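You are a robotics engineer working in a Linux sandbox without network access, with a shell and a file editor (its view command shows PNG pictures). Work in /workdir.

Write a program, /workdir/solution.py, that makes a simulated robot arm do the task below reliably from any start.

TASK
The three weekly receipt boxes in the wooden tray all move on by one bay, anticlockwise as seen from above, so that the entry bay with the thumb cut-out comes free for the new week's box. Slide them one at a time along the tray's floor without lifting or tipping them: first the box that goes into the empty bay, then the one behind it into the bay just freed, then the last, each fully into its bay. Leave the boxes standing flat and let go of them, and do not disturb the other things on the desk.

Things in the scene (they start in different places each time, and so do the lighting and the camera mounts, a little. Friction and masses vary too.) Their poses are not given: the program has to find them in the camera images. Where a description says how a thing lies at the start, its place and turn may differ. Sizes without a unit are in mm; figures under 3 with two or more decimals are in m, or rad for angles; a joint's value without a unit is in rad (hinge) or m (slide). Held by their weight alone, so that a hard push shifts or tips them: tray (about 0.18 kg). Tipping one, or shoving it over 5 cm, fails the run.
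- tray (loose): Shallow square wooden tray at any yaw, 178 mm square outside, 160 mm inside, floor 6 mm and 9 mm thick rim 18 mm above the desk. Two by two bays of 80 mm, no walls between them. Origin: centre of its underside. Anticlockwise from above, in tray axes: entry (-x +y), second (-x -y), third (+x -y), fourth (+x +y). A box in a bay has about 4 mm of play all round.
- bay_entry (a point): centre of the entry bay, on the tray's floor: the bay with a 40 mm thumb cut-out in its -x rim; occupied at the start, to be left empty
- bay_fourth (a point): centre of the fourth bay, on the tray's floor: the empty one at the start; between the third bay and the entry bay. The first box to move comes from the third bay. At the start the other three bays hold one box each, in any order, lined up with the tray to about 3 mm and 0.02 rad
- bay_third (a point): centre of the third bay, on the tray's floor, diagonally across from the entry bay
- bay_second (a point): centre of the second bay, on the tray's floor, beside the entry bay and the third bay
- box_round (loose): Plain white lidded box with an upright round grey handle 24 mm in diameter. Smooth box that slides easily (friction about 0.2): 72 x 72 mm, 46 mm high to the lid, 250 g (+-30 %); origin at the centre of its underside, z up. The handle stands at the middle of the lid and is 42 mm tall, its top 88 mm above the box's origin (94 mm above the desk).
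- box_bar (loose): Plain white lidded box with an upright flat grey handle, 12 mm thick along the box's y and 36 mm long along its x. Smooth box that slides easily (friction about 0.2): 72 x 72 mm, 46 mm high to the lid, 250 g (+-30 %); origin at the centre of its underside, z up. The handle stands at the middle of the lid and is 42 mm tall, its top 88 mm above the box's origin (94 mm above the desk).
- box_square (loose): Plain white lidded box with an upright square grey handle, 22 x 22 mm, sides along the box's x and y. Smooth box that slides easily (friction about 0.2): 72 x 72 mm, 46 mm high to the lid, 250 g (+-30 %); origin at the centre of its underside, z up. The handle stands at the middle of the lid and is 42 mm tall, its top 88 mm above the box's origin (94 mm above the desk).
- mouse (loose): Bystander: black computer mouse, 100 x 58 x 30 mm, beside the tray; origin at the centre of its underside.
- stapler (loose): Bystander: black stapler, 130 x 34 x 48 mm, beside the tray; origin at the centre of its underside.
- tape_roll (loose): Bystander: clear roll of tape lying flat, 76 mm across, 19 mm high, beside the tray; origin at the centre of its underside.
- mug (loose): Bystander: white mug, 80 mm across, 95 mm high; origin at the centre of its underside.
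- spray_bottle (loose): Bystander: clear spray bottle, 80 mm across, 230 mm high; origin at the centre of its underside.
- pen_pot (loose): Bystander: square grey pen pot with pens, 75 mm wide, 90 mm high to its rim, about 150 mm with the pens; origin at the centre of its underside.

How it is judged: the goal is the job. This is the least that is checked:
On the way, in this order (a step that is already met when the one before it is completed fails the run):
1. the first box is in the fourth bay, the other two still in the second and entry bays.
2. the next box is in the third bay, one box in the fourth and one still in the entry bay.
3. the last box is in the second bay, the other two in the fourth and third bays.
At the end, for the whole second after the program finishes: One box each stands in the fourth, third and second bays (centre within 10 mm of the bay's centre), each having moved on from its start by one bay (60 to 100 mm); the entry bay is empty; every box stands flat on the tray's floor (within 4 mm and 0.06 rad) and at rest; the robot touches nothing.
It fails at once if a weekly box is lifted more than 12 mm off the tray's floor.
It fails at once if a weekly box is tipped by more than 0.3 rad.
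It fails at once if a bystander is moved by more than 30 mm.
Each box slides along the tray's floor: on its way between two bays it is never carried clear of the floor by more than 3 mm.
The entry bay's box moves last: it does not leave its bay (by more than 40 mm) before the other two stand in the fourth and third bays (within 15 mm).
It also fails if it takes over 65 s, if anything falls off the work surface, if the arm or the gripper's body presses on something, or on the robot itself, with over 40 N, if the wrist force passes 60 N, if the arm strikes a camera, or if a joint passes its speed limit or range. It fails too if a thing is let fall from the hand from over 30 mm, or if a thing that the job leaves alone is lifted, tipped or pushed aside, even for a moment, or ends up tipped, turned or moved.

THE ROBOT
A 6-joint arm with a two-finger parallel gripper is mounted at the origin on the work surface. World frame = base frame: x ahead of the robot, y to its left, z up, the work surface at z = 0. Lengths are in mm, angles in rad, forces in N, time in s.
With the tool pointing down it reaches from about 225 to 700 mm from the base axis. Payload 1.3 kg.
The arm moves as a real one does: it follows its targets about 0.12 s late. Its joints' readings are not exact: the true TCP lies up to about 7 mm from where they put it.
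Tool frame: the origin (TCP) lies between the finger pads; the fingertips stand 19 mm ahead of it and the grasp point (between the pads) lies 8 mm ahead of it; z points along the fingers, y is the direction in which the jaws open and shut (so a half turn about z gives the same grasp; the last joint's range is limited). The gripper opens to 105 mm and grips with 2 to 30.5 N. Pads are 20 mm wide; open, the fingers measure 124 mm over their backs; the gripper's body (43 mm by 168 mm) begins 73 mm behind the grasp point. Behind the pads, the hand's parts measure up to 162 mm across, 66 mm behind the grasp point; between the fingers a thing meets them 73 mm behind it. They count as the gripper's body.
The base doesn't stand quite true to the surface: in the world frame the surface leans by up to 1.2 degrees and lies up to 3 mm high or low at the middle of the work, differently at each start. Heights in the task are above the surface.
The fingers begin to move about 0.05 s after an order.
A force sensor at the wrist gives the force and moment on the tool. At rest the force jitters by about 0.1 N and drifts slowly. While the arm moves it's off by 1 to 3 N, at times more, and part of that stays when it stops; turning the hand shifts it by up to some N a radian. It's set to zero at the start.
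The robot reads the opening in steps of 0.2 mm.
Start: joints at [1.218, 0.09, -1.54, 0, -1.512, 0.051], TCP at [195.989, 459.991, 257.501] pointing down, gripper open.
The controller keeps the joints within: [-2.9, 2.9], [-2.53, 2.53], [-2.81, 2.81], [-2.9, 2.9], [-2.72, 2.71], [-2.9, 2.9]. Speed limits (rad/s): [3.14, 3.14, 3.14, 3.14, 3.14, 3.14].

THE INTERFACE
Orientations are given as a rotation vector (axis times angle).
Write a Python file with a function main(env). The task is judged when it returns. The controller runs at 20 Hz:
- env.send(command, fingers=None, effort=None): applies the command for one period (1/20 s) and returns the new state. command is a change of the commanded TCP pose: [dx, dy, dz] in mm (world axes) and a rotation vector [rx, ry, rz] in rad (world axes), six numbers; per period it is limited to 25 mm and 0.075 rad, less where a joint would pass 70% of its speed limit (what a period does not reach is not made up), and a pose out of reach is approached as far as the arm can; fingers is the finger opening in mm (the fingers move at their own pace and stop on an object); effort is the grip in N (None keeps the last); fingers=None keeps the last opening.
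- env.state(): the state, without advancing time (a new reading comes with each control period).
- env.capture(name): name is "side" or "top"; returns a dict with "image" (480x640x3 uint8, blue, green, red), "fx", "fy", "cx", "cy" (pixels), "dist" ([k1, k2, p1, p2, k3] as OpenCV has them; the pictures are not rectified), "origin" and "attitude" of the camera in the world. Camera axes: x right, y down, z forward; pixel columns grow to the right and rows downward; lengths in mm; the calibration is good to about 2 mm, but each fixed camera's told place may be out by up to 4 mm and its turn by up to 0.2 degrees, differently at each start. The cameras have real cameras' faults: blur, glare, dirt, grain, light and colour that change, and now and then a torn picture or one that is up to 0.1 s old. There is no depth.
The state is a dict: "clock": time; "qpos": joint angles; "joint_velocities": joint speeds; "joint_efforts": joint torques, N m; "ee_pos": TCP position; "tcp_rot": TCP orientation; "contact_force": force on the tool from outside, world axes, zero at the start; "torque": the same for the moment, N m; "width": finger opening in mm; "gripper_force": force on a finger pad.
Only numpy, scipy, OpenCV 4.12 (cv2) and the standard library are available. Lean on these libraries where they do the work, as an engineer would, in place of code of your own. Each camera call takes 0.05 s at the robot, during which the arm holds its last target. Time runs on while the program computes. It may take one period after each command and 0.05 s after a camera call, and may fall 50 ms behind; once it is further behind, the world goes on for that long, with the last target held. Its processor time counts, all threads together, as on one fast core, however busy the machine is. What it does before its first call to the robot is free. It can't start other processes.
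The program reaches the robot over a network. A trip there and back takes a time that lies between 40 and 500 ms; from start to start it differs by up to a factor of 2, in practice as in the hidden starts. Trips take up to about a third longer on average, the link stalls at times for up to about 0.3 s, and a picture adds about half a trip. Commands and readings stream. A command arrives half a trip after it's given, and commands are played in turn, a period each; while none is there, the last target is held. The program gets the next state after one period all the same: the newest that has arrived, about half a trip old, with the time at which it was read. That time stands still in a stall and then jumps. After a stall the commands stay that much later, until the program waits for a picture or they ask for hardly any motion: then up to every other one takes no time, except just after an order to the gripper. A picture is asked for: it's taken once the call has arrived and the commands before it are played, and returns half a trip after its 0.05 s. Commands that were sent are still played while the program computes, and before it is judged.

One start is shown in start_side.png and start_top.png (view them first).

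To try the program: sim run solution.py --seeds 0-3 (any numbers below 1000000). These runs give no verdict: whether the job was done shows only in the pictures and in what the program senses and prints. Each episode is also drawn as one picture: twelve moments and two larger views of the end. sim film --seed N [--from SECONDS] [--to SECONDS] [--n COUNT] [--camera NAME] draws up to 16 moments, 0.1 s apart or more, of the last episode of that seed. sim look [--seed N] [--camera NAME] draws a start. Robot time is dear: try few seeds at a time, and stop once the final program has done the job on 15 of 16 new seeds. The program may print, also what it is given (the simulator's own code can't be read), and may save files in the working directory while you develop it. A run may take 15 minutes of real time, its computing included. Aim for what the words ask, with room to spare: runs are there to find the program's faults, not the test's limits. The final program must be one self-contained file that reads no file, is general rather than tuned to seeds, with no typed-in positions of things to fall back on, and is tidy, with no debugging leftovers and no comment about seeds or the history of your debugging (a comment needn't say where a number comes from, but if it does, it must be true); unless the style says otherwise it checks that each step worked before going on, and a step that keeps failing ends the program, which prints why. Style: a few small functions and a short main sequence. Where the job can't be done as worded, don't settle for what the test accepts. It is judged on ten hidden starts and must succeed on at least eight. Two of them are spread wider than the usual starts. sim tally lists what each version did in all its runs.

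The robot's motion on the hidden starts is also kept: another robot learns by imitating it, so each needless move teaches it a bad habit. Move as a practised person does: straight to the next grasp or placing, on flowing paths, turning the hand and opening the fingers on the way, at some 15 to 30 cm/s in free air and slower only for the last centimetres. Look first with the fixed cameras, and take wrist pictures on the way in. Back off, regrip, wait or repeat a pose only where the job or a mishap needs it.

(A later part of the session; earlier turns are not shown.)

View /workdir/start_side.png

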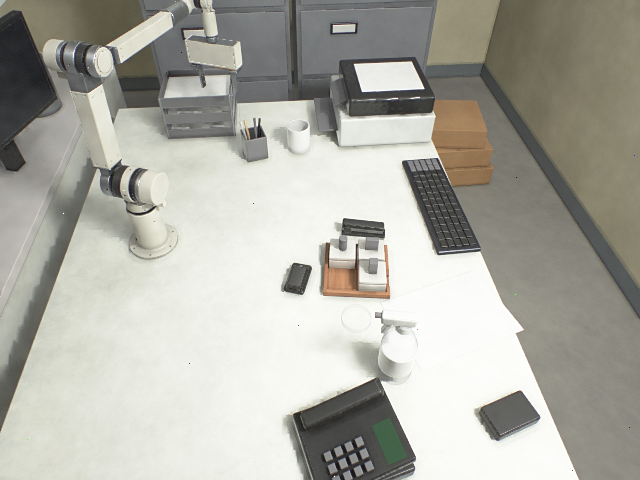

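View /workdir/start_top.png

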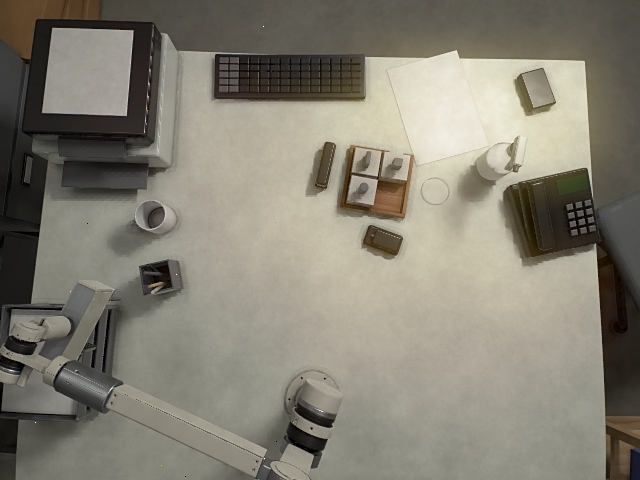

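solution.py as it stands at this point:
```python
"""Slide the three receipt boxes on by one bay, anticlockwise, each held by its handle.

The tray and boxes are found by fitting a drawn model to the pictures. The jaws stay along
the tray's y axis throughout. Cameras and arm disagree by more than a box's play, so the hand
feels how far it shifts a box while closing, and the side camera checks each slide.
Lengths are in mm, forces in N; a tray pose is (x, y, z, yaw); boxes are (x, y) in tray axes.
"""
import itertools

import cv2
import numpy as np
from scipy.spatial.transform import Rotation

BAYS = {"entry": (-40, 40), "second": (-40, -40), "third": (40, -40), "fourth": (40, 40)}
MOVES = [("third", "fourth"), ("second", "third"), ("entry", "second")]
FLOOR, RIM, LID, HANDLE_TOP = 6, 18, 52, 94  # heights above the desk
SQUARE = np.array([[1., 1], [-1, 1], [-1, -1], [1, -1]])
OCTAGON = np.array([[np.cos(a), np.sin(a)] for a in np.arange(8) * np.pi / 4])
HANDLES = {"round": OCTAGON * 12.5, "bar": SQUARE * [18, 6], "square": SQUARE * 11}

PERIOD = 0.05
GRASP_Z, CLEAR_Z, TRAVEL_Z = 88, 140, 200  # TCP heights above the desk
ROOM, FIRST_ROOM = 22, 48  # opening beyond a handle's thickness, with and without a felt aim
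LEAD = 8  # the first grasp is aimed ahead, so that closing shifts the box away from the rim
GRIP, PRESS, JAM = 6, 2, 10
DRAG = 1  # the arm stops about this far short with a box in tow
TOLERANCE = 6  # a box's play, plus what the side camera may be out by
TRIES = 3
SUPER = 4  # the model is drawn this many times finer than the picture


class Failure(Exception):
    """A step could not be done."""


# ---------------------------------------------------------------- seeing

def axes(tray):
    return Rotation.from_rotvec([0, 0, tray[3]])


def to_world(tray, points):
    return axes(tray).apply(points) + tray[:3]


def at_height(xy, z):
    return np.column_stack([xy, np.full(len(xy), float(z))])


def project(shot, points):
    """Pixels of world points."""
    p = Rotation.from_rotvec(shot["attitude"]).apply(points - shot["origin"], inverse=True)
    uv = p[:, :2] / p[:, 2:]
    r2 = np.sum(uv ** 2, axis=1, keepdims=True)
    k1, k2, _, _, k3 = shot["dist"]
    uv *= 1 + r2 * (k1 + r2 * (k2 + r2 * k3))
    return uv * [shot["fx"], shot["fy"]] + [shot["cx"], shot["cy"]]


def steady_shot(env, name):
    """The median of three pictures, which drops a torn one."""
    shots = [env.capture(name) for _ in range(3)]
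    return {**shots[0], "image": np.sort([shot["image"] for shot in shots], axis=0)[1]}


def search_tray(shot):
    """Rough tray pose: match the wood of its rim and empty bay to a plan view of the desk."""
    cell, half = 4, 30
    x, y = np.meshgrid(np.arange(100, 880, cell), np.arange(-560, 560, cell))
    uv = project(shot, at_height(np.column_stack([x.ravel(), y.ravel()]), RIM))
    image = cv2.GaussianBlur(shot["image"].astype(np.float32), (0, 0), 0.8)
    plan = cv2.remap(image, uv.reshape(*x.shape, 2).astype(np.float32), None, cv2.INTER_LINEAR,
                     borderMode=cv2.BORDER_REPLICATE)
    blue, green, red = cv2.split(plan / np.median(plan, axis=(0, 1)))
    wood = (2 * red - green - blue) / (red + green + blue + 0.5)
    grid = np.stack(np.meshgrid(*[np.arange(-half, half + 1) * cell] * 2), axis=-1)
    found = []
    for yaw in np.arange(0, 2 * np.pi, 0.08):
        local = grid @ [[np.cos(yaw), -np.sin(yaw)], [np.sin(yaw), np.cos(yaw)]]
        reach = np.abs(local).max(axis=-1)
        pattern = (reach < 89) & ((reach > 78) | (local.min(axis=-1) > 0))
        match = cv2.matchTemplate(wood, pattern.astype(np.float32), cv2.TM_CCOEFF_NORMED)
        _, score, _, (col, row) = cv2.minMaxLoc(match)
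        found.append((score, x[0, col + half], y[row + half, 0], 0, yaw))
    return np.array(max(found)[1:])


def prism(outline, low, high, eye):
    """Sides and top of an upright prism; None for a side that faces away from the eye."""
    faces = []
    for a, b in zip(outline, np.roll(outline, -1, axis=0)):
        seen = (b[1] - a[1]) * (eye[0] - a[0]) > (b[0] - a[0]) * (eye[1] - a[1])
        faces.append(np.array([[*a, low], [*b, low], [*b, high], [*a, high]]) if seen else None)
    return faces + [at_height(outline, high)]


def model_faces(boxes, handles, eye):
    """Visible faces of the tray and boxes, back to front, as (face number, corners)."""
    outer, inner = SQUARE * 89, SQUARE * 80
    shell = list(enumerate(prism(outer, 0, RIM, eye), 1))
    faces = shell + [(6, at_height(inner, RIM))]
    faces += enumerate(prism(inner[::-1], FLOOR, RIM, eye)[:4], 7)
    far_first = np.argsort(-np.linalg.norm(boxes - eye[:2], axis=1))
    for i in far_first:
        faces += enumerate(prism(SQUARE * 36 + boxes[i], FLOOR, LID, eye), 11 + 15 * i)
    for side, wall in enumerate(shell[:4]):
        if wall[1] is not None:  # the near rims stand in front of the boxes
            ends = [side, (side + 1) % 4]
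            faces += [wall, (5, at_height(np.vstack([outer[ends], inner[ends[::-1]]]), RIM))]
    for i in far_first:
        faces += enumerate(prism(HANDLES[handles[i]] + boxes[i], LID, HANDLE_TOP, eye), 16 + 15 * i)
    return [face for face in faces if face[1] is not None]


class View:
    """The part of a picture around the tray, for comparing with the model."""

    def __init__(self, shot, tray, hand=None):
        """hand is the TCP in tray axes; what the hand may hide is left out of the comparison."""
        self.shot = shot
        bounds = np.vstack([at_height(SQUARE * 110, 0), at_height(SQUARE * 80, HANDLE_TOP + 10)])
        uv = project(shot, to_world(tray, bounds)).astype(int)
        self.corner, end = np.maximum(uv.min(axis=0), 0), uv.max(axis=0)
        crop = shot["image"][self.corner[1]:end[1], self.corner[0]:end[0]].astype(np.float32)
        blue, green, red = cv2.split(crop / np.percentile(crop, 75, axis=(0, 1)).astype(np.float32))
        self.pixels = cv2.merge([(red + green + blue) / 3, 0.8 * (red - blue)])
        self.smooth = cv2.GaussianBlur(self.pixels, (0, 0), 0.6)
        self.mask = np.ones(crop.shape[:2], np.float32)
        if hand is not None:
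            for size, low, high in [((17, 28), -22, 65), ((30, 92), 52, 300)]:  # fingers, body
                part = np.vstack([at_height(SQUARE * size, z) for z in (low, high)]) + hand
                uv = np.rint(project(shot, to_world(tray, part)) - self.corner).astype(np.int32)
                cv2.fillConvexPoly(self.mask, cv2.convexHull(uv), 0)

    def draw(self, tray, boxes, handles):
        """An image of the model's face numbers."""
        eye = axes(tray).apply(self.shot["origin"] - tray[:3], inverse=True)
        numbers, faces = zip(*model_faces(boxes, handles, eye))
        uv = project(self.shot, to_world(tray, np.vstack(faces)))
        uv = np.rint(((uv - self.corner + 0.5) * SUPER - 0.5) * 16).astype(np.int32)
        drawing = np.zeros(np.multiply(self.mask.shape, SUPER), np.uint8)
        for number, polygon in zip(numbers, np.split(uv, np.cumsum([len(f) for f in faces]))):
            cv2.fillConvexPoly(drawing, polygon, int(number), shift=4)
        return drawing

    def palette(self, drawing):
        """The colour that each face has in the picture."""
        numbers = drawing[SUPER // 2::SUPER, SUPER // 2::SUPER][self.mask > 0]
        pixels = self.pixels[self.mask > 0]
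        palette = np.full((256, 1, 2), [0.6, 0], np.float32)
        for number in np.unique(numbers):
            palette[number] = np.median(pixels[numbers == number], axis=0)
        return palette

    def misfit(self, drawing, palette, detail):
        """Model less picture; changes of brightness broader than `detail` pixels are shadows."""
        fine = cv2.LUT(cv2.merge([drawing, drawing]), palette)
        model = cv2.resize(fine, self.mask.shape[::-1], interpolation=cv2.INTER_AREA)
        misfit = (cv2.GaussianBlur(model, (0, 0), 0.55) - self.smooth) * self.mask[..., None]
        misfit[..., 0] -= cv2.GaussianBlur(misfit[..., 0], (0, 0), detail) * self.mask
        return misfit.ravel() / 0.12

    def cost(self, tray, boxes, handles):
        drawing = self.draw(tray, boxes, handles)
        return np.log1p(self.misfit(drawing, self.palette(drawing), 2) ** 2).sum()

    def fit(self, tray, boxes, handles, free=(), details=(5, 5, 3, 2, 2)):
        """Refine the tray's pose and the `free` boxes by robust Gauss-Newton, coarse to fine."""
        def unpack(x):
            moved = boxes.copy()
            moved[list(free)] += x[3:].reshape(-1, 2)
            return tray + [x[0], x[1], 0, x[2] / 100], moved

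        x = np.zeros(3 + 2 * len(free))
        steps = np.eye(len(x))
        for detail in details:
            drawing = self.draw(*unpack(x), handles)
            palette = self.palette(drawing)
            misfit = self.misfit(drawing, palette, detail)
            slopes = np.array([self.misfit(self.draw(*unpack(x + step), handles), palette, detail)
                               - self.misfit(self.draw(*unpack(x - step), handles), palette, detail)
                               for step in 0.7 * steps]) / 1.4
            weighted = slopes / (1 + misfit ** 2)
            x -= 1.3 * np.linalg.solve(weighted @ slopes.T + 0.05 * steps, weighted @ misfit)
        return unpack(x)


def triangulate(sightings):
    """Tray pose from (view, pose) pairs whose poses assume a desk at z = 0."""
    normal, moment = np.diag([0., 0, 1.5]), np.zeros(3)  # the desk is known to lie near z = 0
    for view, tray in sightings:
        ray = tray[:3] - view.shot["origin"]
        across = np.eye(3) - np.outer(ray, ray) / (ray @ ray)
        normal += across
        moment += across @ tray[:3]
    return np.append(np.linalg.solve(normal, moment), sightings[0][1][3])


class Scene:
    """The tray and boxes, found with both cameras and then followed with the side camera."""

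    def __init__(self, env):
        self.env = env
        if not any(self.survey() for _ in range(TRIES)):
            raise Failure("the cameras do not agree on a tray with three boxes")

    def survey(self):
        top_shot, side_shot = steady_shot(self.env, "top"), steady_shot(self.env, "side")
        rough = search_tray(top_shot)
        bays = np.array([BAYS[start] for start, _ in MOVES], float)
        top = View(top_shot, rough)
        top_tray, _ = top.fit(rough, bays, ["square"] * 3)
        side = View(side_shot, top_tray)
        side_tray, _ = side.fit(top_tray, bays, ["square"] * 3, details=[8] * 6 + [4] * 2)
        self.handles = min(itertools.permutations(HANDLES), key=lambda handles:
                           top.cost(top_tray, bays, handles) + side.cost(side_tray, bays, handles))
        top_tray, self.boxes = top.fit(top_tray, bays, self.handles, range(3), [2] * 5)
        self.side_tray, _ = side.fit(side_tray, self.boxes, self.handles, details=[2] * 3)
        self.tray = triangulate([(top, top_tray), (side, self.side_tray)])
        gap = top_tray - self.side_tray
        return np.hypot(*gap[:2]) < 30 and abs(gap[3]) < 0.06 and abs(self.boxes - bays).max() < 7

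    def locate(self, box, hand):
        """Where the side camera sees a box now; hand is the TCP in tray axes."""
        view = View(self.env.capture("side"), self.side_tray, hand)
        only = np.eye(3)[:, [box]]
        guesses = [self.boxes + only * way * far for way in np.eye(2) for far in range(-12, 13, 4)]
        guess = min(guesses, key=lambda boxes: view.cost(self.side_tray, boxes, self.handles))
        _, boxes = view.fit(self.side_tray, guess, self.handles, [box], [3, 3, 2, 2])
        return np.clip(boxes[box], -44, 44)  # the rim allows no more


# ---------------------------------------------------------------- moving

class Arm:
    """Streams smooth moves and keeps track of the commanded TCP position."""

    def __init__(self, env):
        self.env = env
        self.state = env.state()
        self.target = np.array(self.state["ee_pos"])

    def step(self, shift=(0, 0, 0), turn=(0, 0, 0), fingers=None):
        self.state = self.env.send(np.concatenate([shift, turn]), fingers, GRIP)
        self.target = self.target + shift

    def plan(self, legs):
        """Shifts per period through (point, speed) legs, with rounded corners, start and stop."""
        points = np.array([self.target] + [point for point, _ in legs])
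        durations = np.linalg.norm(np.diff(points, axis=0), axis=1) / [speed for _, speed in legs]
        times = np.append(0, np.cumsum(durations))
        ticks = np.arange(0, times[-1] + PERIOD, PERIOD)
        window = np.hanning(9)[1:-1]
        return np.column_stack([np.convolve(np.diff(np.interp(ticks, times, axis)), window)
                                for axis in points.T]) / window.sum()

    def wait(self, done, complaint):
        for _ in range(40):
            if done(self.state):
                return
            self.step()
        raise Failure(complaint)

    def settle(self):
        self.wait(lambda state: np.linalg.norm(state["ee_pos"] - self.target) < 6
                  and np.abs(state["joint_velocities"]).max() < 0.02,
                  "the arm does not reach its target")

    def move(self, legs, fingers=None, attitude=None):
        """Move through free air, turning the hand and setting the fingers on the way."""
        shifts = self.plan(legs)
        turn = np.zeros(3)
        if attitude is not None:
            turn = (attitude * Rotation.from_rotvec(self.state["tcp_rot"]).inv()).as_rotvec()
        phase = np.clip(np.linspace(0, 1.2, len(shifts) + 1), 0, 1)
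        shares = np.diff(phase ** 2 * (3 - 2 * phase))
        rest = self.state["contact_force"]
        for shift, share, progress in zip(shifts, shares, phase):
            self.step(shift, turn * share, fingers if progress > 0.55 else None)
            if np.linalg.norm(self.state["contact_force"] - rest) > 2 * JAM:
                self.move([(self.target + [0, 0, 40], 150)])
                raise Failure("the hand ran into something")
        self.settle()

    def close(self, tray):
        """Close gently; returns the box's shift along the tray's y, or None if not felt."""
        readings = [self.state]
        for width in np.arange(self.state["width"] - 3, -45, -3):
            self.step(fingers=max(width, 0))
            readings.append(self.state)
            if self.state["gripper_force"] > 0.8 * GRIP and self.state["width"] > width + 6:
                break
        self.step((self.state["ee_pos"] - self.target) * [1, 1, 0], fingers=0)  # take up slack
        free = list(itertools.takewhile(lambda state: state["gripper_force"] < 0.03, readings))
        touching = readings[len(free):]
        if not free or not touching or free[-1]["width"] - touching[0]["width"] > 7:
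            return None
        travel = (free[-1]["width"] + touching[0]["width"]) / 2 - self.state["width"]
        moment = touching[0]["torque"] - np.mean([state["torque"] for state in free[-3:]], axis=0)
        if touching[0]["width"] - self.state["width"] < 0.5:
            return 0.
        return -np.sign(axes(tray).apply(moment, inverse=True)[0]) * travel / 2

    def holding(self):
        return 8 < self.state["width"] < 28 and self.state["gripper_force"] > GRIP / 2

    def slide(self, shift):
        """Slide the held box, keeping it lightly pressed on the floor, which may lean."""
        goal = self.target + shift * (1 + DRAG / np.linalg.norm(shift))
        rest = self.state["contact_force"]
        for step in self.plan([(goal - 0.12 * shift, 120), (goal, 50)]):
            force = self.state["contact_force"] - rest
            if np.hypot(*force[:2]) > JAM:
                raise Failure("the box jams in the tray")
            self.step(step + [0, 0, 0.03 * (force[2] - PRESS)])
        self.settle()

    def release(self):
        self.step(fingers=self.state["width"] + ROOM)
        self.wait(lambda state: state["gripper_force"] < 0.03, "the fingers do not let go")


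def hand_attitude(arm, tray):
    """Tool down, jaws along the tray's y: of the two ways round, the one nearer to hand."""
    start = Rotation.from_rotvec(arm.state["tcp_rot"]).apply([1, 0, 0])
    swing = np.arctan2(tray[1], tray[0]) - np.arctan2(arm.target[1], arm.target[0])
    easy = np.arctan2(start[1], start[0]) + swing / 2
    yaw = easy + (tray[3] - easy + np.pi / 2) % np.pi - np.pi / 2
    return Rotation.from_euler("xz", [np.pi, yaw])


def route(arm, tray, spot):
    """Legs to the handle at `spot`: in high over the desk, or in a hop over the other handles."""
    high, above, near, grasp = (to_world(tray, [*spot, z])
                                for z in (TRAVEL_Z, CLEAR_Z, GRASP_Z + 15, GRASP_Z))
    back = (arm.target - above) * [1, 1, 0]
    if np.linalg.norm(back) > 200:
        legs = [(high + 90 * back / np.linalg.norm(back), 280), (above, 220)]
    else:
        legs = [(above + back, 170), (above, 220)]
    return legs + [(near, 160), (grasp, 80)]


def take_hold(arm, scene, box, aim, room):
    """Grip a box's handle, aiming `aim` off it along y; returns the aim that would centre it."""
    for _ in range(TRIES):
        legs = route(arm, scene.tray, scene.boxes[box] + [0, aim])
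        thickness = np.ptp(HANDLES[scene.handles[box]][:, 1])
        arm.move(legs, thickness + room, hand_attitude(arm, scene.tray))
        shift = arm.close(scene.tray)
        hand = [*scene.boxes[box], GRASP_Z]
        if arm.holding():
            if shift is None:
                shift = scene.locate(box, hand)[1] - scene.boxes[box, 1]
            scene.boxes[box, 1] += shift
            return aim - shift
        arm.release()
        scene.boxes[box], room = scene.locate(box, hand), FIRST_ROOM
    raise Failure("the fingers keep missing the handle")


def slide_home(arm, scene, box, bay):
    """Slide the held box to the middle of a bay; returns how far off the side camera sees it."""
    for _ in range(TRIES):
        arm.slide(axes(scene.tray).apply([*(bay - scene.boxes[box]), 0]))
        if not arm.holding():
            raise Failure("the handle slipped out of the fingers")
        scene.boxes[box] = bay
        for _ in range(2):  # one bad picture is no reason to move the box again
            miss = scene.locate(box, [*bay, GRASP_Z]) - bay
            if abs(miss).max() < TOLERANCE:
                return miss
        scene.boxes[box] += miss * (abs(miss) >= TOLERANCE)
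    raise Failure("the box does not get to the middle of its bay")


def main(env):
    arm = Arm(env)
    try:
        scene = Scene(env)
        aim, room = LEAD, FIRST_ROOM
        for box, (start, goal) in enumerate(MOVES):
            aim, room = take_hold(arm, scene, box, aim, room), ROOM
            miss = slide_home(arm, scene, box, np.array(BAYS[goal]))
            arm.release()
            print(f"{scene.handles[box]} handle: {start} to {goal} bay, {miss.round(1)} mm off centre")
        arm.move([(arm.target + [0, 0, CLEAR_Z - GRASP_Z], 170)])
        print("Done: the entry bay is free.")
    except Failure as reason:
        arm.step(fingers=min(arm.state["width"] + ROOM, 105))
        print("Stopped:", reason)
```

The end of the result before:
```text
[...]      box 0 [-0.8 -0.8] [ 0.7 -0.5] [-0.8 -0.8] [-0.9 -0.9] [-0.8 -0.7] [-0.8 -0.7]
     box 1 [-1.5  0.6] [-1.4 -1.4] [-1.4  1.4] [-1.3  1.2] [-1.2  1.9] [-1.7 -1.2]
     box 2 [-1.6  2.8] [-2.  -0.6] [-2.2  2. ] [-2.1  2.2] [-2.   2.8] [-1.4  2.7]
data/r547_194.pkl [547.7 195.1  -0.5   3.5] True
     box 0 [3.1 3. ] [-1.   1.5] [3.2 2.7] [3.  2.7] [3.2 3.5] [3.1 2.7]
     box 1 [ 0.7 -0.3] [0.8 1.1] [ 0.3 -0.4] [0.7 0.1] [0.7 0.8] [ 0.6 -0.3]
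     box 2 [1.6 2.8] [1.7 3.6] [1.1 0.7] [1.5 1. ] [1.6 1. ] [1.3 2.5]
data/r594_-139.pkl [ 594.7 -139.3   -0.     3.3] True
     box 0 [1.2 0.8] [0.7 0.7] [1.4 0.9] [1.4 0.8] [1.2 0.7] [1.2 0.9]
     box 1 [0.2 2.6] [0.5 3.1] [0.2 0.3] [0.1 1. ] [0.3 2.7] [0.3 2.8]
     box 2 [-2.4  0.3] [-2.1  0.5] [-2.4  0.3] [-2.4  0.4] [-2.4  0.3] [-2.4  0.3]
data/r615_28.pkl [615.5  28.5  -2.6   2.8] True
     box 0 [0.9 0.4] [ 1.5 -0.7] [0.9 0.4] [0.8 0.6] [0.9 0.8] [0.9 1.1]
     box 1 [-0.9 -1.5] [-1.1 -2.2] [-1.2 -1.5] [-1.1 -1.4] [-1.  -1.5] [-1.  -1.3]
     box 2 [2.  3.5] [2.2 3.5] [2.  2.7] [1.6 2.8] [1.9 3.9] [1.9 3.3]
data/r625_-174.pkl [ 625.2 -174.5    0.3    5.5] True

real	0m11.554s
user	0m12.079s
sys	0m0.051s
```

```bash
cd /workdir; python3 - <<'E'
s=open('solution.py').read()
def rep(a,b):
    global s
    assert s.count(a)==1,a
    s=s.replace(a,b)
rep('''        shifts = self.plan(legs)
        turn = np.zeros(3)
''','''        turn = np.zeros(3)
''')
rep('''        phase = np.clip(''','''        shifts = self.plan(legs)
        while len(shifts) * MEAN_TURN < np.linalg.norm(turn):
            legs = [(point, 0.95 * speed) for point, speed in legs]
            shifts = self.plan(legs)
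        phase = np.clip(''')
rep('''PERIOD = 0.05
''','''PERIOD = 0.05
MEAN_TURN = 0.038  # rad per period over a move; keeps the peak within the controller's limit
''')
rep('''        travel = (free[-1]["width"] + touching[0]["width"]) / 2 - self.state["width"]
        moment = touching[0]["torque"] - np.mean([state["torque"] for state in free[-3:]], axis=0)
        if touching[0]["width"] - self.state["width"] < 0.5:
            return 0.
''','''        if touching[0]["width"] - self.state["width"] < 0.5:  # both fingers arrived together
            return 0.
        # One finger pushed the box from its first touch on; the wrist moment tells which.
        travel = (free[-1]["width"] + touching[0]["width"]) / 2 - self.state["width"]
        moment = touching[0]["torque"] - np.mean([state["torque"] for state in free[-3:]], axis=0)
''')
rep('''            print(f"{scene.handles[box]} handle: {start} to {goal} bay, {miss.round(1)} mm off centre")''','''            print(f"{scene.handles[box]}: {start} to {goal} bay, seen {miss.round(1)} mm off centre")''')
rep('''    def survey(self):
''','''    def survey(self):
        """Find the tray and boxes; returns whether the result is plausible."""
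''')
open('solution.py','w').write(s)
E
sed -n '165,400p' solution.py; sim run solution.py --seeds 100-105
```

```text
        drawing = self.draw(tray, boxes, handles)
        return np.log1p(self.misfit(drawing, self.palette(drawing), 2) ** 2).sum()

    def fit(self, tray, boxes, handles, free=(), details=(5, 5, 3, 2, 2)):
        """Refine the tray's pose and the `free` boxes by robust Gauss-Newton, coarse to fine."""
        def unpack(x):
            moved = boxes.copy()
            moved[list(free)] += x[3:].reshape(-1, 2)
            return tray + [x[0], x[1], 0, x[2] / 100], moved

        x = np.zeros(3 + 2 * len(free))
        steps = np.eye(len(x))
        for detail in details:
            drawing = self.draw(*unpack(x), handles)
            palette = self.palette(drawing)
            misfit = self.misfit(drawing, palette, detail)
            slopes = np.array([self.misfit(self.draw(*unpack(x + step), handles), palette, detail)
                               - self.misfit(self.draw(*unpack(x - step), handles), palette, detail)
                               for step in 0.7 * steps]) / 1.4
            weighted = slopes / (1 + misfit ** 2)
            x -= 1.3 * np.linalg.solve(weighted @ slopes.T + 0.05 * steps, weighted @ misfit)
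        return unpack(x)


def triangulate(sightings):
    """Tray pose from (view, pose) pairs whose poses assume a desk at z = 0."""
    normal, moment = np.diag([0., 0, 1.5]), np.zeros(3)  # the desk is known to lie near z = 0
    for view, tray in sightings:
        ray = tray[:3] - view.shot["origin"]
        across = np.eye(3) - np.outer(ray, ray) / (ray @ ray)
        normal += across
        moment += across @ tray[:3]
    return np.append(np.linalg.solve(normal, moment), sightings[0][1][3])


class Scene:
    """The tray and boxes, found with both cameras and then followed with the side camera."""

    def __init__(self, env):
        self.env = env
        if not any(self.survey() for _ in range(TRIES)):
            raise Failure("the cameras do not agree on a tray with three boxes")

    def survey(self):
        """Find the tray and boxes; returns whether the result is plausible."""
        top_shot, side_shot = steady_shot(self.env, "top"), steady_shot(self.env, "side")
        rough = search_tray(top_shot)
        bays = np.array([BAYS[start] for start, _ in MOVES], float)
        top = View(top_shot, rough)
        top_tray, _ = top.fit(rough, bays, ["square"] * 3)
        side = View(side_shot, top_tray)
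        side_tray, _ = side.fit(top_tray, bays, ["square"] * 3, details=[8] * 6 + [4] * 2)
        self.handles = min(itertools.permutations(HANDLES), key=lambda handles:
                           top.cost(top_tray, bays, handles) + side.cost(side_tray, bays, handles))
        top_tray, self.boxes = top.fit(top_tray, bays, self.handles, range(3), [2] * 5)
        self.side_tray, _ = side.fit(side_tray, self.boxes, self.handles, details=[2] * 3)
        self.tray = triangulate([(top, top_tray), (side, self.side_tray)])
        gap = top_tray - self.side_tray
        return np.hypot(*gap[:2]) < 30 and abs(gap[3]) < 0.06 and abs(self.boxes - bays).max() < 7

    def locate(self, box, hand):
        """Where the side camera sees a box now; hand is the TCP in tray axes."""
        view = View(self.env.capture("side"), self.side_tray, hand)
        only = np.eye(3)[:, [box]]
        guesses = [self.boxes + only * way * far for way in np.eye(2) for far in range(-12, 13, 4)]
        guess = min(guesses, key=lambda boxes: view.cost(self.side_tray, boxes, self.handles))
        _, boxes = view.fit(self.side_tray, guess, self.handles, [box], [3, 3, 2, 2])
        return np.clip(boxes[box], -44, 44)  # the rim allows no more


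# ---------------------------------------------------------------- moving

class Arm:
    """Streams smooth moves and keeps track of the commanded TCP position."""

    def __init__(self, env):
        self.env = env
        self.state = env.state()
        self.target = np.array(self.state["ee_pos"])

    def step(self, shift=(0, 0, 0), turn=(0, 0, 0), fingers=None):
        self.state = self.env.send(np.concatenate([shift, turn]), fingers, GRIP)
        self.target = self.target + shift

    def plan(self, legs):
        """Shifts per period through (point, speed) legs, with rounded corners, start and stop."""
        points = np.array([self.target] + [point for point, _ in legs])
        durations = np.linalg.norm(np.diff(points, axis=0), axis=1) / [speed for _, speed in legs]
        times = np.append(0, np.cumsum(durations))
        ticks = np.arange(0, times[-1] + PERIOD, PERIOD)
        window = np.hanning(9)[1:-1]
        return np.column_stack([np.convolve(np.diff(np.interp(ticks, times, axis)), window)
                                for axis in points.T]) / window.sum()

    def wait(self, done, complaint):
        for _ in range(40):
            if done(self.state):
                return
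            self.step()
        raise Failure(complaint)

    def settle(self):
        self.wait(lambda state: np.linalg.norm(state["ee_pos"] - self.target) < 6
                  and np.abs(state["joint_velocities"]).max() < 0.02,
                  "the arm does not reach its target")

    def move(self, legs, fingers=None, attitude=None):
        """Move through free air, turning the hand and setting the fingers on the way."""
        turn = np.zeros(3)
        if attitude is not None:
            turn = (attitude * Rotation.from_rotvec(self.state["tcp_rot"]).inv()).as_rotvec()
        shifts = self.plan(legs)
        while len(shifts) * MEAN_TURN < np.linalg.norm(turn):
            legs = [(point, 0.95 * speed) for point, speed in legs]
            shifts = self.plan(legs)
        phase = np.clip(np.linspace(0, 1.2, len(shifts) + 1), 0, 1)
        shares = np.diff(phase ** 2 * (3 - 2 * phase))
        rest = self.state["contact_force"]
        for shift, share, progress in zip(shifts, shares, phase):
            self.step(shift, turn * share, fingers if progress > 0.55 else None)
            if np.linalg.norm(self.state["contact_force"] - rest) > 2 * JAM:
                self.move([(self.target + [0, 0, 40], 150)])
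                raise Failure("the hand ran into something")
        self.settle()

    def close(self, tray):
        """Close gently; returns the box's shift along the tray's y, or None if not felt."""
        readings = [self.state]
        for width in np.arange(self.state["width"] - 3, -45, -3):
            self.step(fingers=max(width, 0))
            readings.append(self.state)
            if self.state["gripper_force"] > 0.8 * GRIP and self.state["width"] > width + 6:
                break
        self.step((self.state["ee_pos"] - self.target) * [1, 1, 0], fingers=0)  # take up slack
        free = list(itertools.takewhile(lambda state: state["gripper_force"] < 0.03, readings))
        touching = readings[len(free):]
        if not free or not touching or free[-1]["width"] - touching[0]["width"] > 7:
            return None
        if touching[0]["width"] - self.state["width"] < 0.5:  # both fingers arrived together
            return 0.
        # One finger pushed the box from its first touch on; the wrist moment tells which.
        travel = (free[-1]["width"] + touching[0]["width"]) / 2 - self.state["width"]
        moment = touching[0]["torque"] - np.mean([state["torque"] for state in free[-3:]], axis=0)
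        return -np.sign(axes(tray).apply(moment, inverse=True)[0]) * travel / 2

    def holding(self):
        return 8 < self.state["width"] < 28 and self.state["gripper_force"] > GRIP / 2

    def slide(self, shift):
        """Slide the held box, keeping it lightly pressed on the floor, which may lean."""
        goal = self.target + shift * (1 + DRAG / np.linalg.norm(shift))
        rest = self.state["contact_force"]
        for step in self.plan([(goal - 0.12 * shift, 120), (goal, 50)]):
            force = self.state["contact_force"] - rest
            if np.hypot(*force[:2]) > JAM:
                raise Failure("the box jams in the tray")
            self.step(step + [0, 0, 0.03 * (force[2] - PRESS)])
        self.settle()

    def release(self):
        self.step(fingers=self.state["width"] + ROOM)
        self.wait(lambda state: state["gripper_force"] < 0.03, "the fingers do not let go")


def hand_attitude(arm, tray):
    """Tool down, jaws along the tray's y: of the two ways round, the one nearer to hand."""
    start = Rotation.from_rotvec(arm.state["tcp_rot"]).apply([1, 0, 0])
    swing = np.arctan2(tray[1], tray[0]) - np.arctan2(arm.target[1], arm.target[0])
    easy = np.arctan2(start[1], start[0]) + swing / 2
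    yaw = easy + (tray[3] - easy + np.pi / 2) % np.pi - np.pi / 2
    return Rotation.from_euler("xz", [np.pi, yaw])


def route(arm, tray, spot):
    """Legs to the handle at `spot`: in high over the desk, or in a hop over the other handles."""
    high, above, near, grasp = (to_world(tray, [*spot, z])
                                for z in (TRAVEL_Z, CLEAR_Z, GRASP_Z + 15, GRASP_Z))
    back = (arm.target - above) * [1, 1, 0]
    if np.linalg.norm(back) > 200:
        legs = [(high + 90 * back / np.linalg.norm(back), 280), (above, 220)]
    else:
        legs = [(above + back, 170), (above, 220)]
    return legs + [(near, 160), (grasp, 80)]


def take_hold(arm, scene, box, aim, room):
    """Grip a box's handle, aiming `aim` off it along y; returns the aim that would centre it."""
    for _ in range(TRIES):
        legs = route(arm, scene.tray, scene.boxes[box] + [0, aim])
        thickness = np.ptp(HANDLES[scene.handles[box]][:, 1])
        arm.move(legs, thickness + room, hand_attitude(arm, scene.tray))
        shift = arm.close(scene.tray)
        hand = [*scene.boxes[box], GRASP_Z]
        if arm.holding():
            if shift is None:
                shift = scene.locate(box, hand)[1] - scene.boxes[box, 1]
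            scene.boxes[box, 1] += shift
            return aim - shift
        arm.release()
        scene.boxes[box], room = scene.locate(box, hand), FIRST_ROOM
    raise Failure("the fingers keep missing the handle")


def slide_home(arm, scene, box, bay):
    """Slide the held box to the middle of a bay; returns how far off the side camera sees it."""
    for _ in range(TRIES):
        arm.slide(axes(scene.tray).apply([*(bay - scene.boxes[box]), 0]))
        if not arm.holding():
            raise Failure("the handle slipped out of the fingers")
        scene.boxes[box] = bay
        for _ in range(2):  # one bad picture is no reason to move the box again
            miss = scene.locate(box, [*bay, GRASP_Z]) - bay
            if abs(miss).max() < TOLERANCE:
                return miss
        scene.boxes[box] += miss * (abs(miss) >= TOLERANCE)
    raise Failure("the box does not get to the middle of its bay")


def main(env):
    arm = Arm(env)
    try:
        scene = Scene(env)
        aim, room = LEAD, FIRST_ROOM
        for box, (start, goal) in enumerate(MOVES):
            aim, room = take_hold(arm, scene, box, aim, room), ROOM
            miss = slide_home(arm, scene, box, np.array(BAYS[goal]))
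            arm.release()
            print(f"{scene.handles[box]}: {start} to {goal} bay, seen {miss.round(1)} mm off centre")
        arm.move([(arm.target + [0, 0, CLEAR_Z - GRASP_Z], 170)])
        print("Done: the entry bay is free.")
    except Failure as reason:
        arm.step(fingers=min(arm.state["width"] + ROOM, 105))
        print("Stopped:", reason)
seed 100: ran (17.13 s, 0.28 s of it while the program computed)
  peaks (forces smoothed over 0.04 s; joint_speed as a share of its limit): {'wrist_N': 7.87, 'joint_speed': 0.24}
  printed:
    bar: third to fourth bay, seen [1.1 1.3] mm off centre
    round: second to third bay, seen [-2.5  0.3] mm off centre
    square: entry to second bay, seen [-0.6  1.4] mm off centre
    Done: the entry bay is free.
seed 101: ran (16.65 s, 0.3 s of it while the program computed)
  peaks (forces smoothed over 0.04 s; joint_speed as a share of its limit): {'wrist_N': 7.24, 'joint_speed': 0.28}
  printed:
    square: third to fourth bay, seen [-0.2 -0.9] mm off centre
    bar: second to third bay, seen [-1.1 -4. ] mm off centre
    round: entry to second bay, seen [-0.2  0.1] mm off centre
    Done: the entry bay is free.
seed 102: ran (17.02 s, 0.28 s of it while the program computed)
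  peaks (forces smoothed over 0.04 s; joint_speed as a share of its limit): {'wrist_N': 6.52, 'joint_speed': 0.36}
  printed:
    square: third to fourth bay, seen [2.8 1.6] mm off centre
    round: second to third bay, seen [ 1.4 -1.6] mm off centre
    bar: entry to second bay, seen [ 2.  -1.7] mm off centre
    Done: the entry bay is free.
seed 103: ran (18.12 s, 0.33 s of it while the program computed)
  peaks (forces smoothed over 0.04 s; joint_speed as a share of its limit): {'wrist_N': 7.13, 'joint_speed': 0.24}
  printed:
    round: third to fourth bay, seen [0.7 0.7] mm off centre
    bar: second to third bay, seen [2.6 0.1] mm off centre
    square: entry to second bay, seen [-2.3 -0.7] mm off centre
    Done: the entry bay is free.
seed 104: ran (16.73 s, 0.29 s of it while the program computed)
  peaks (forces smoothed over 0.04 s; joint_speed as a share of its limit): {'wrist_N': 7.77, 'joint_speed': 0.29}
  printed:
    square: third to fourth bay, seen [2.5 1.1] mm off centre
    round: second to third bay, seen [3.3 0.8] mm off centre
    bar: entry to second bay, seen [1.7 1.9] mm off centre
    Done: the entry bay is free.
seed 105: ran (16.35 s, 0.23 s of it while the program computed)
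  peaks (forces smoothed over 0.04 s; joint_speed as a share of its limit): {'wrist_N': 7.74, 'joint_speed': 0.22}
  printed:
    bar: third to fourth bay, seen [0.8 4. ] mm off centre
    square: second to third bay, seen [ 0.2 -4. ] mm off centre
    round: entry to second bay, seen [-1.2  1.7] mm off centre
    Done: the entry bay is free.
seed 100 drawn, picture: /workdir/pics/film_22_100.png
seed 101 drawn, picture: /workdir/pics/film_22_101.png
seed 102 drawn, picture: /workdir/pics/film_22_102.png
seed 103 drawn, picture: /workdir/pics/film_22_103.png
seed 104 drawn, picture: /workdir/pics/film_22_104.png
seed 105 drawn, picture: /workdir/pics/film_22_105.png
6 run
```

```bash
cd /workdir; cat > ends.py <<'E'
import cv2,sys,glob,numpy as np
T=[]
for s in sys.argv[1:]:
    im=cv2.imread(sorted(glob.glob('pics/film_*_%s.png'%s))[-1])[675:,600:]
    c=cv2.resize(im[120:310,245:435],(450,450),interpolation=cv2.INTER_CUBIC);cv2.putText(c,s,(5,25),0,.8,(0,0,255),2);T.append(c)
while len(T)%4:T.append(T[0]*0)
cv2.imwrite('a.png',np.vstack([np.hstack(T[i:i+4]) for i in range(0,len(T),4)]))
E
python3 ends.py 100 101 102 103 104 105; sim film --seed 105 --from 3.5 --to 11 --n 16
```

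View /workdir/a.png

```text
picture: /workdir/pics/part_0_105.png
```

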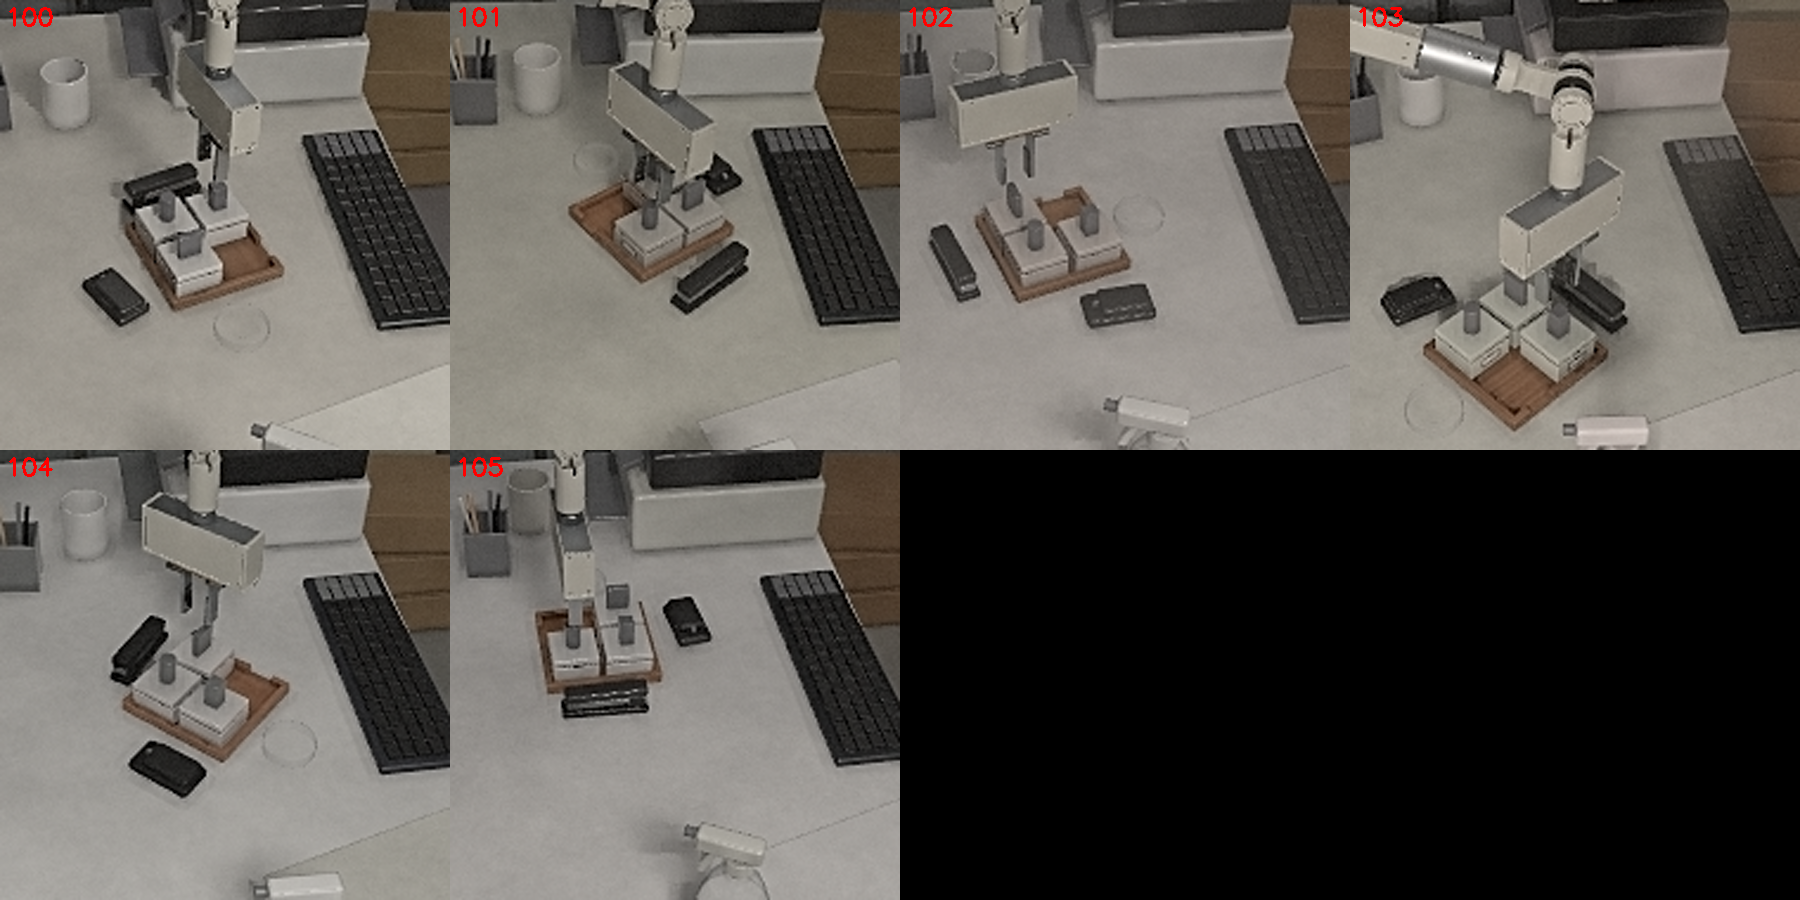

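```bash
cd /workdir; sim run solution.py --seeds 106-110 | grep -v drawn; sim run solution.py --seeds 111-115 | grep -v drawn; python3 ends.py $(seq 106 115); sim tally
```

View /workdir/a.png

```text
seed 106: ran (17.24 s, 0.28 s of it while the program computed)
  peaks (forces smoothed over 0.04 s; joint_speed as a share of its limit): {'wrist_N': 7.83, 'joint_speed': 0.22}
  printed:
    square: third to fourth bay, seen [-0.1  1.3] mm off centre
    round: second to third bay, seen [ 0.5 -4. ] mm off centre
    bar: entry to second bay, seen [-2.  -3.8] mm off centre
    Done: the entry bay is free.
seed 107: ran (17.54 s, 0.28 s of it while the program computed)
  peaks (forces smoothed over 0.04 s; joint_speed as a share of its limit): {'wrist_N': 6.93, 'joint_speed': 0.24}
  printed:
    round: third to fourth bay, seen [-3.2  1.5] mm off centre
    bar: second to third bay, seen [-0.3  0.2] mm off centre
    square: entry to second bay, seen [-2.8  0.2] mm off centre
    Done: the entry bay is free.
seed 108: ran (17.34 s, 0.33 s of it while the program computed)
  peaks (forces smoothed over 0.04 s; joint_speed as a share of its limit): {'wrist_N': 8.06, 'joint_speed': 0.22}
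  printed:
    round: third to fourth bay, seen [4.  1.2] mm off centre
    bar: second to third bay, seen [ 1.8 -1.5] mm off centre
    square: entry to second bay, seen [-0.  -1.8] mm off centre
    Done: the entry bay is free.
seed 109: ran (16.2 s, 0.32 s of it while the program computed)
  peaks (forces smoothed over 0.04 s; joint_speed as a share of its limit): {'wrist_N': 7.06, 'joint_speed': 0.4}
  printed:
    round: third to fourth bay, seen [4.  0.7] mm off centre
    bar: second to third bay, seen [ 2.4 -1.1] mm off centre
    square: entry to second bay, seen [ 0.6 -3. ] mm off centre
    Done: the entry bay is free.
seed 110: ran (17.69 s, 0.24 s of it while the program computed)
  peaks (forces smoothed over 0.04 s; joint_speed as a share of its limit): {'wrist_N': 8.05, 'joint_speed': 0.21}
  printed:
    square: third to fourth bay, seen [0.7 2.8] mm off centre
    round: second to third bay, seen [-0.2 -3.6] mm off centre
    bar: entry to second bay, seen [-2.2 -2.9] mm off centre
    Done: the entry bay is free.
5 run
seed 111: ran (17.36 s, 0.3 s of it while the program computed)
  peaks (forces smoothed over 0.04 s; joint_speed as a share of its limit): {'wrist_N': 7.63, 'joint_speed': 0.22}
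  printed:
    square: third to fourth bay, seen [-1.6  3. ] mm off centre
    bar: second to third bay, seen [0.6 0.6] mm off centre
    round: entry to second bay, seen [ 4.1 -0.7] mm off centre
    Done: the entry bay is free.
seed 112: ran (16.14 s, 0.27 s of it while the program computed)
  peaks (forces smoothed over 0.04 s; joint_speed as a share of its limit): {'wrist_N': 8.2, 'joint_speed': 0.2}
  printed:
    square: third to fourth bay, seen [-0.6  3.4] mm off centre
    round: second to third bay, seen [3.8 4.6] mm off centre
    bar: entry to second bay, seen [-0.1  0.6] mm off centre
    Done: the entry bay is free.
seed 113: ran (16.96 s, 0.31 s of it while the program computed)
  peaks (forces smoothed over 0.04 s; joint_speed as a share of its limit): {'wrist_N': 7.54, 'joint_speed': 0.27}
  printed:
    bar: third to fourth bay, seen [-0.8  2.3] mm off centre
    square: second to third bay, seen [-0.5 -1.9] mm off centre
    round: entry to second bay, seen [-2.8 -2.3] mm off centre
    Done: the entry bay is free.
seed 114: ran (16.64 s, 0.28 s of it while the program computed)
  peaks (forces smoothed over 0.04 s; joint_speed as a share of its limit): {'wrist_N': 6.95, 'joint_speed': 0.22}
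  printed:
    bar: third to fourth bay, seen [-3.6  1.1] mm off centre
    round: second to third bay, seen [ 1.2 -0.2] mm off centre
    square: entry to second bay, seen [ 1.5 -0.5] mm off centre
    Done: the entry bay is free.
seed 115: ran (16.24 s, 0.28 s of it while the program computed)
  peaks (forces smoothed over 0.04 s; joint_speed as a share of its limit): {'wrist_N': 7.91, 'joint_speed': 0.34}
  printed:
    square: third to fourth bay, seen [-1.5  2.1] mm off centre
    bar: second to third bay, seen [-1.8  0.5] mm off centre
    round: entry to second bay, seen [-1.1  1.2] mm off centre
    Done: the entry bay is free.
5 run
version 1, grab.py: 6 runs, on seeds 0-5; peak wrist force 0 N, highest fall 0 mm, largest shift of a thing to be left alone 0 mm
version 2, exp1.py: 1 runs, on seeds 4; peak wrist force 4 N, highest fall 0 mm, largest shift of a thing to be left alone 0 mm
version 3, dev.py: 3 runs, on seeds 0-2; peak wrist force 8 N, highest fall 0 mm, largest shift of a thing to be left alone 0 mm
version 4, dev.py: 6 runs, on seeds 11,15,22,25,27,32; peak wrist force 11 N, highest fall 0 mm, largest shift of a thing to be left alone 0 mm
version 5, solution.py as it stands: 16 runs, on seeds 100-115; peak wrist force 8 N, highest fall 0 mm, largest shift of a thing to be left alone 0 mm
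```

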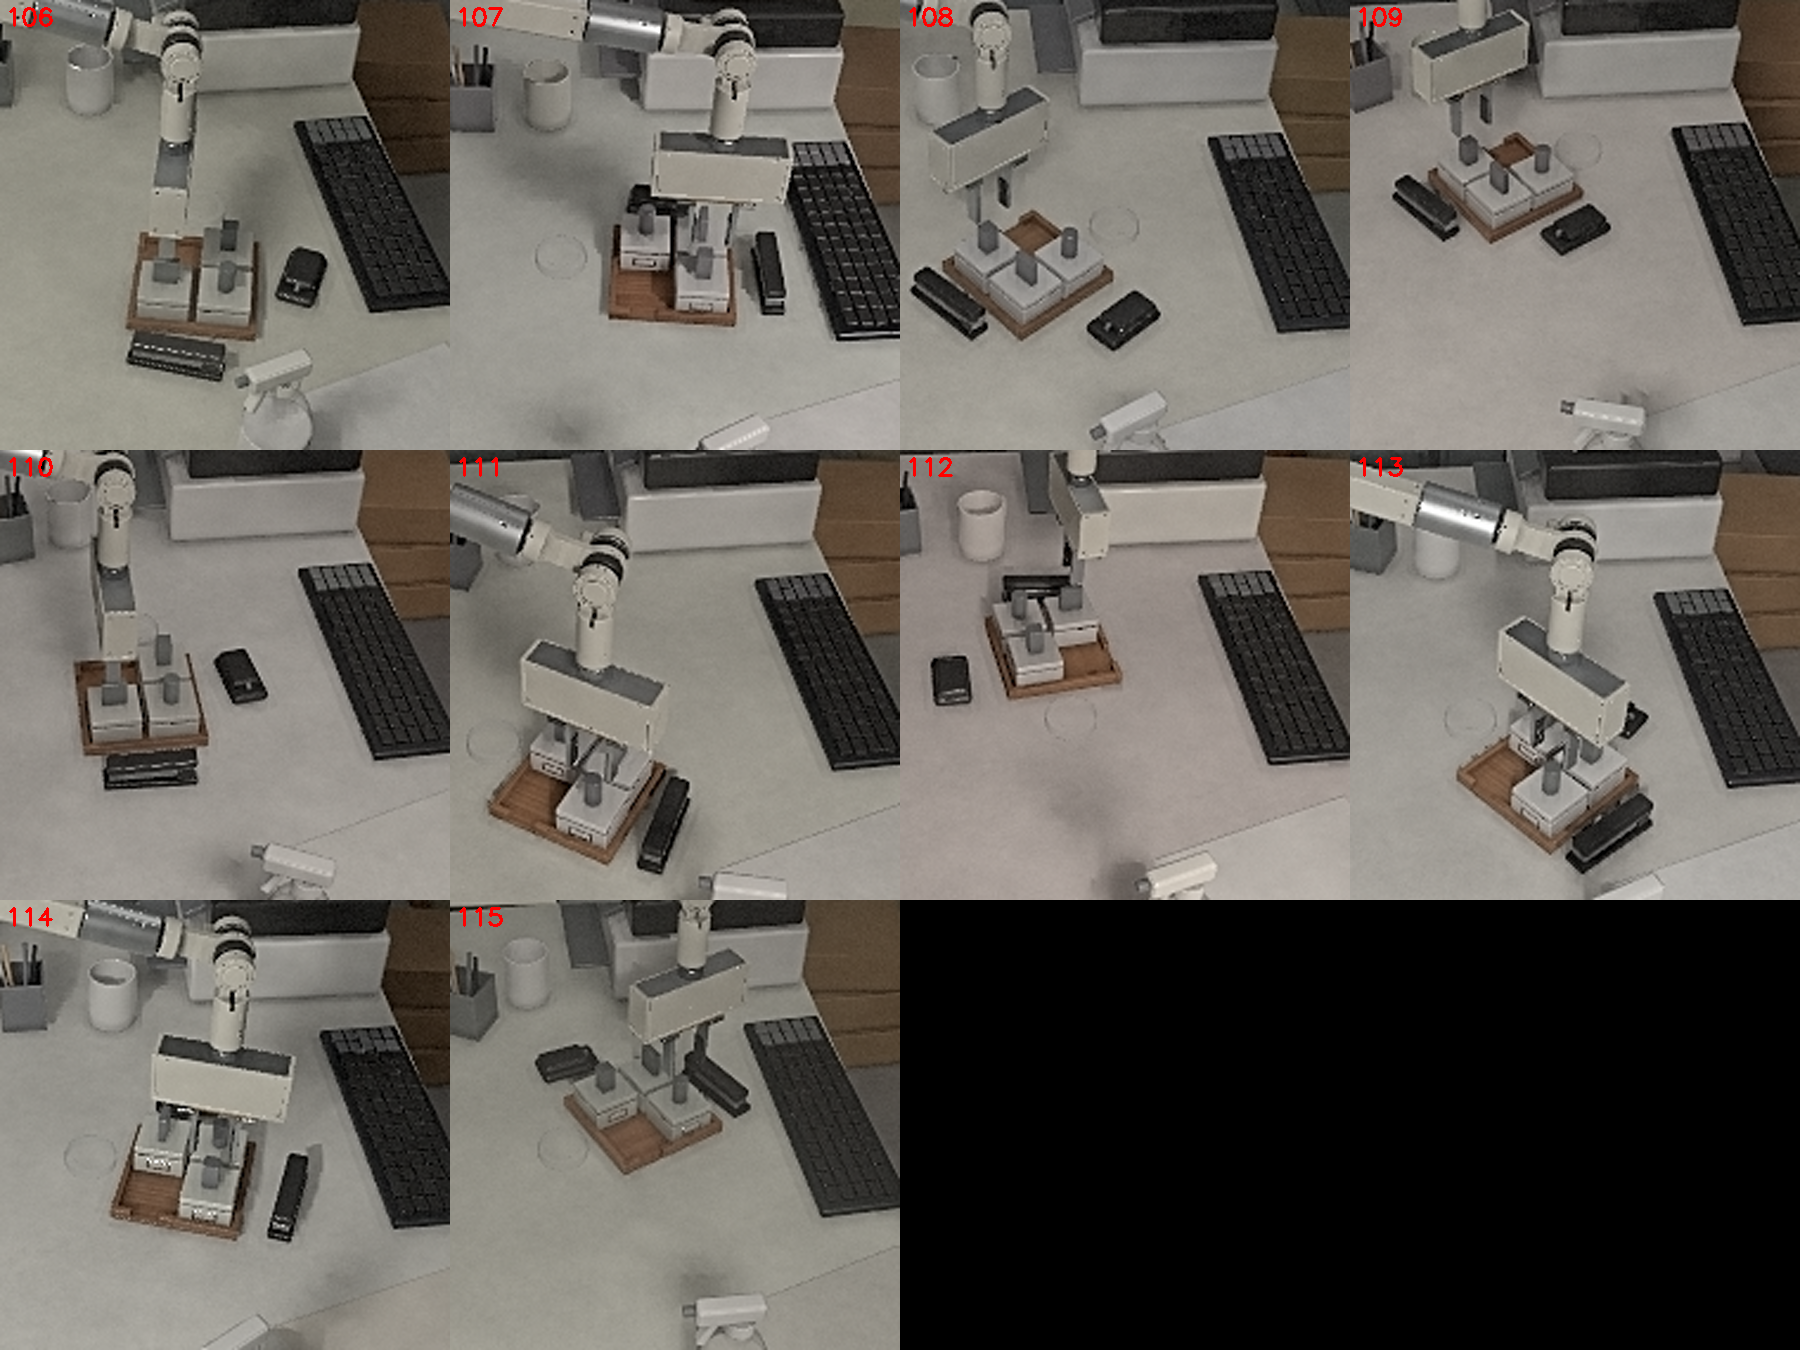

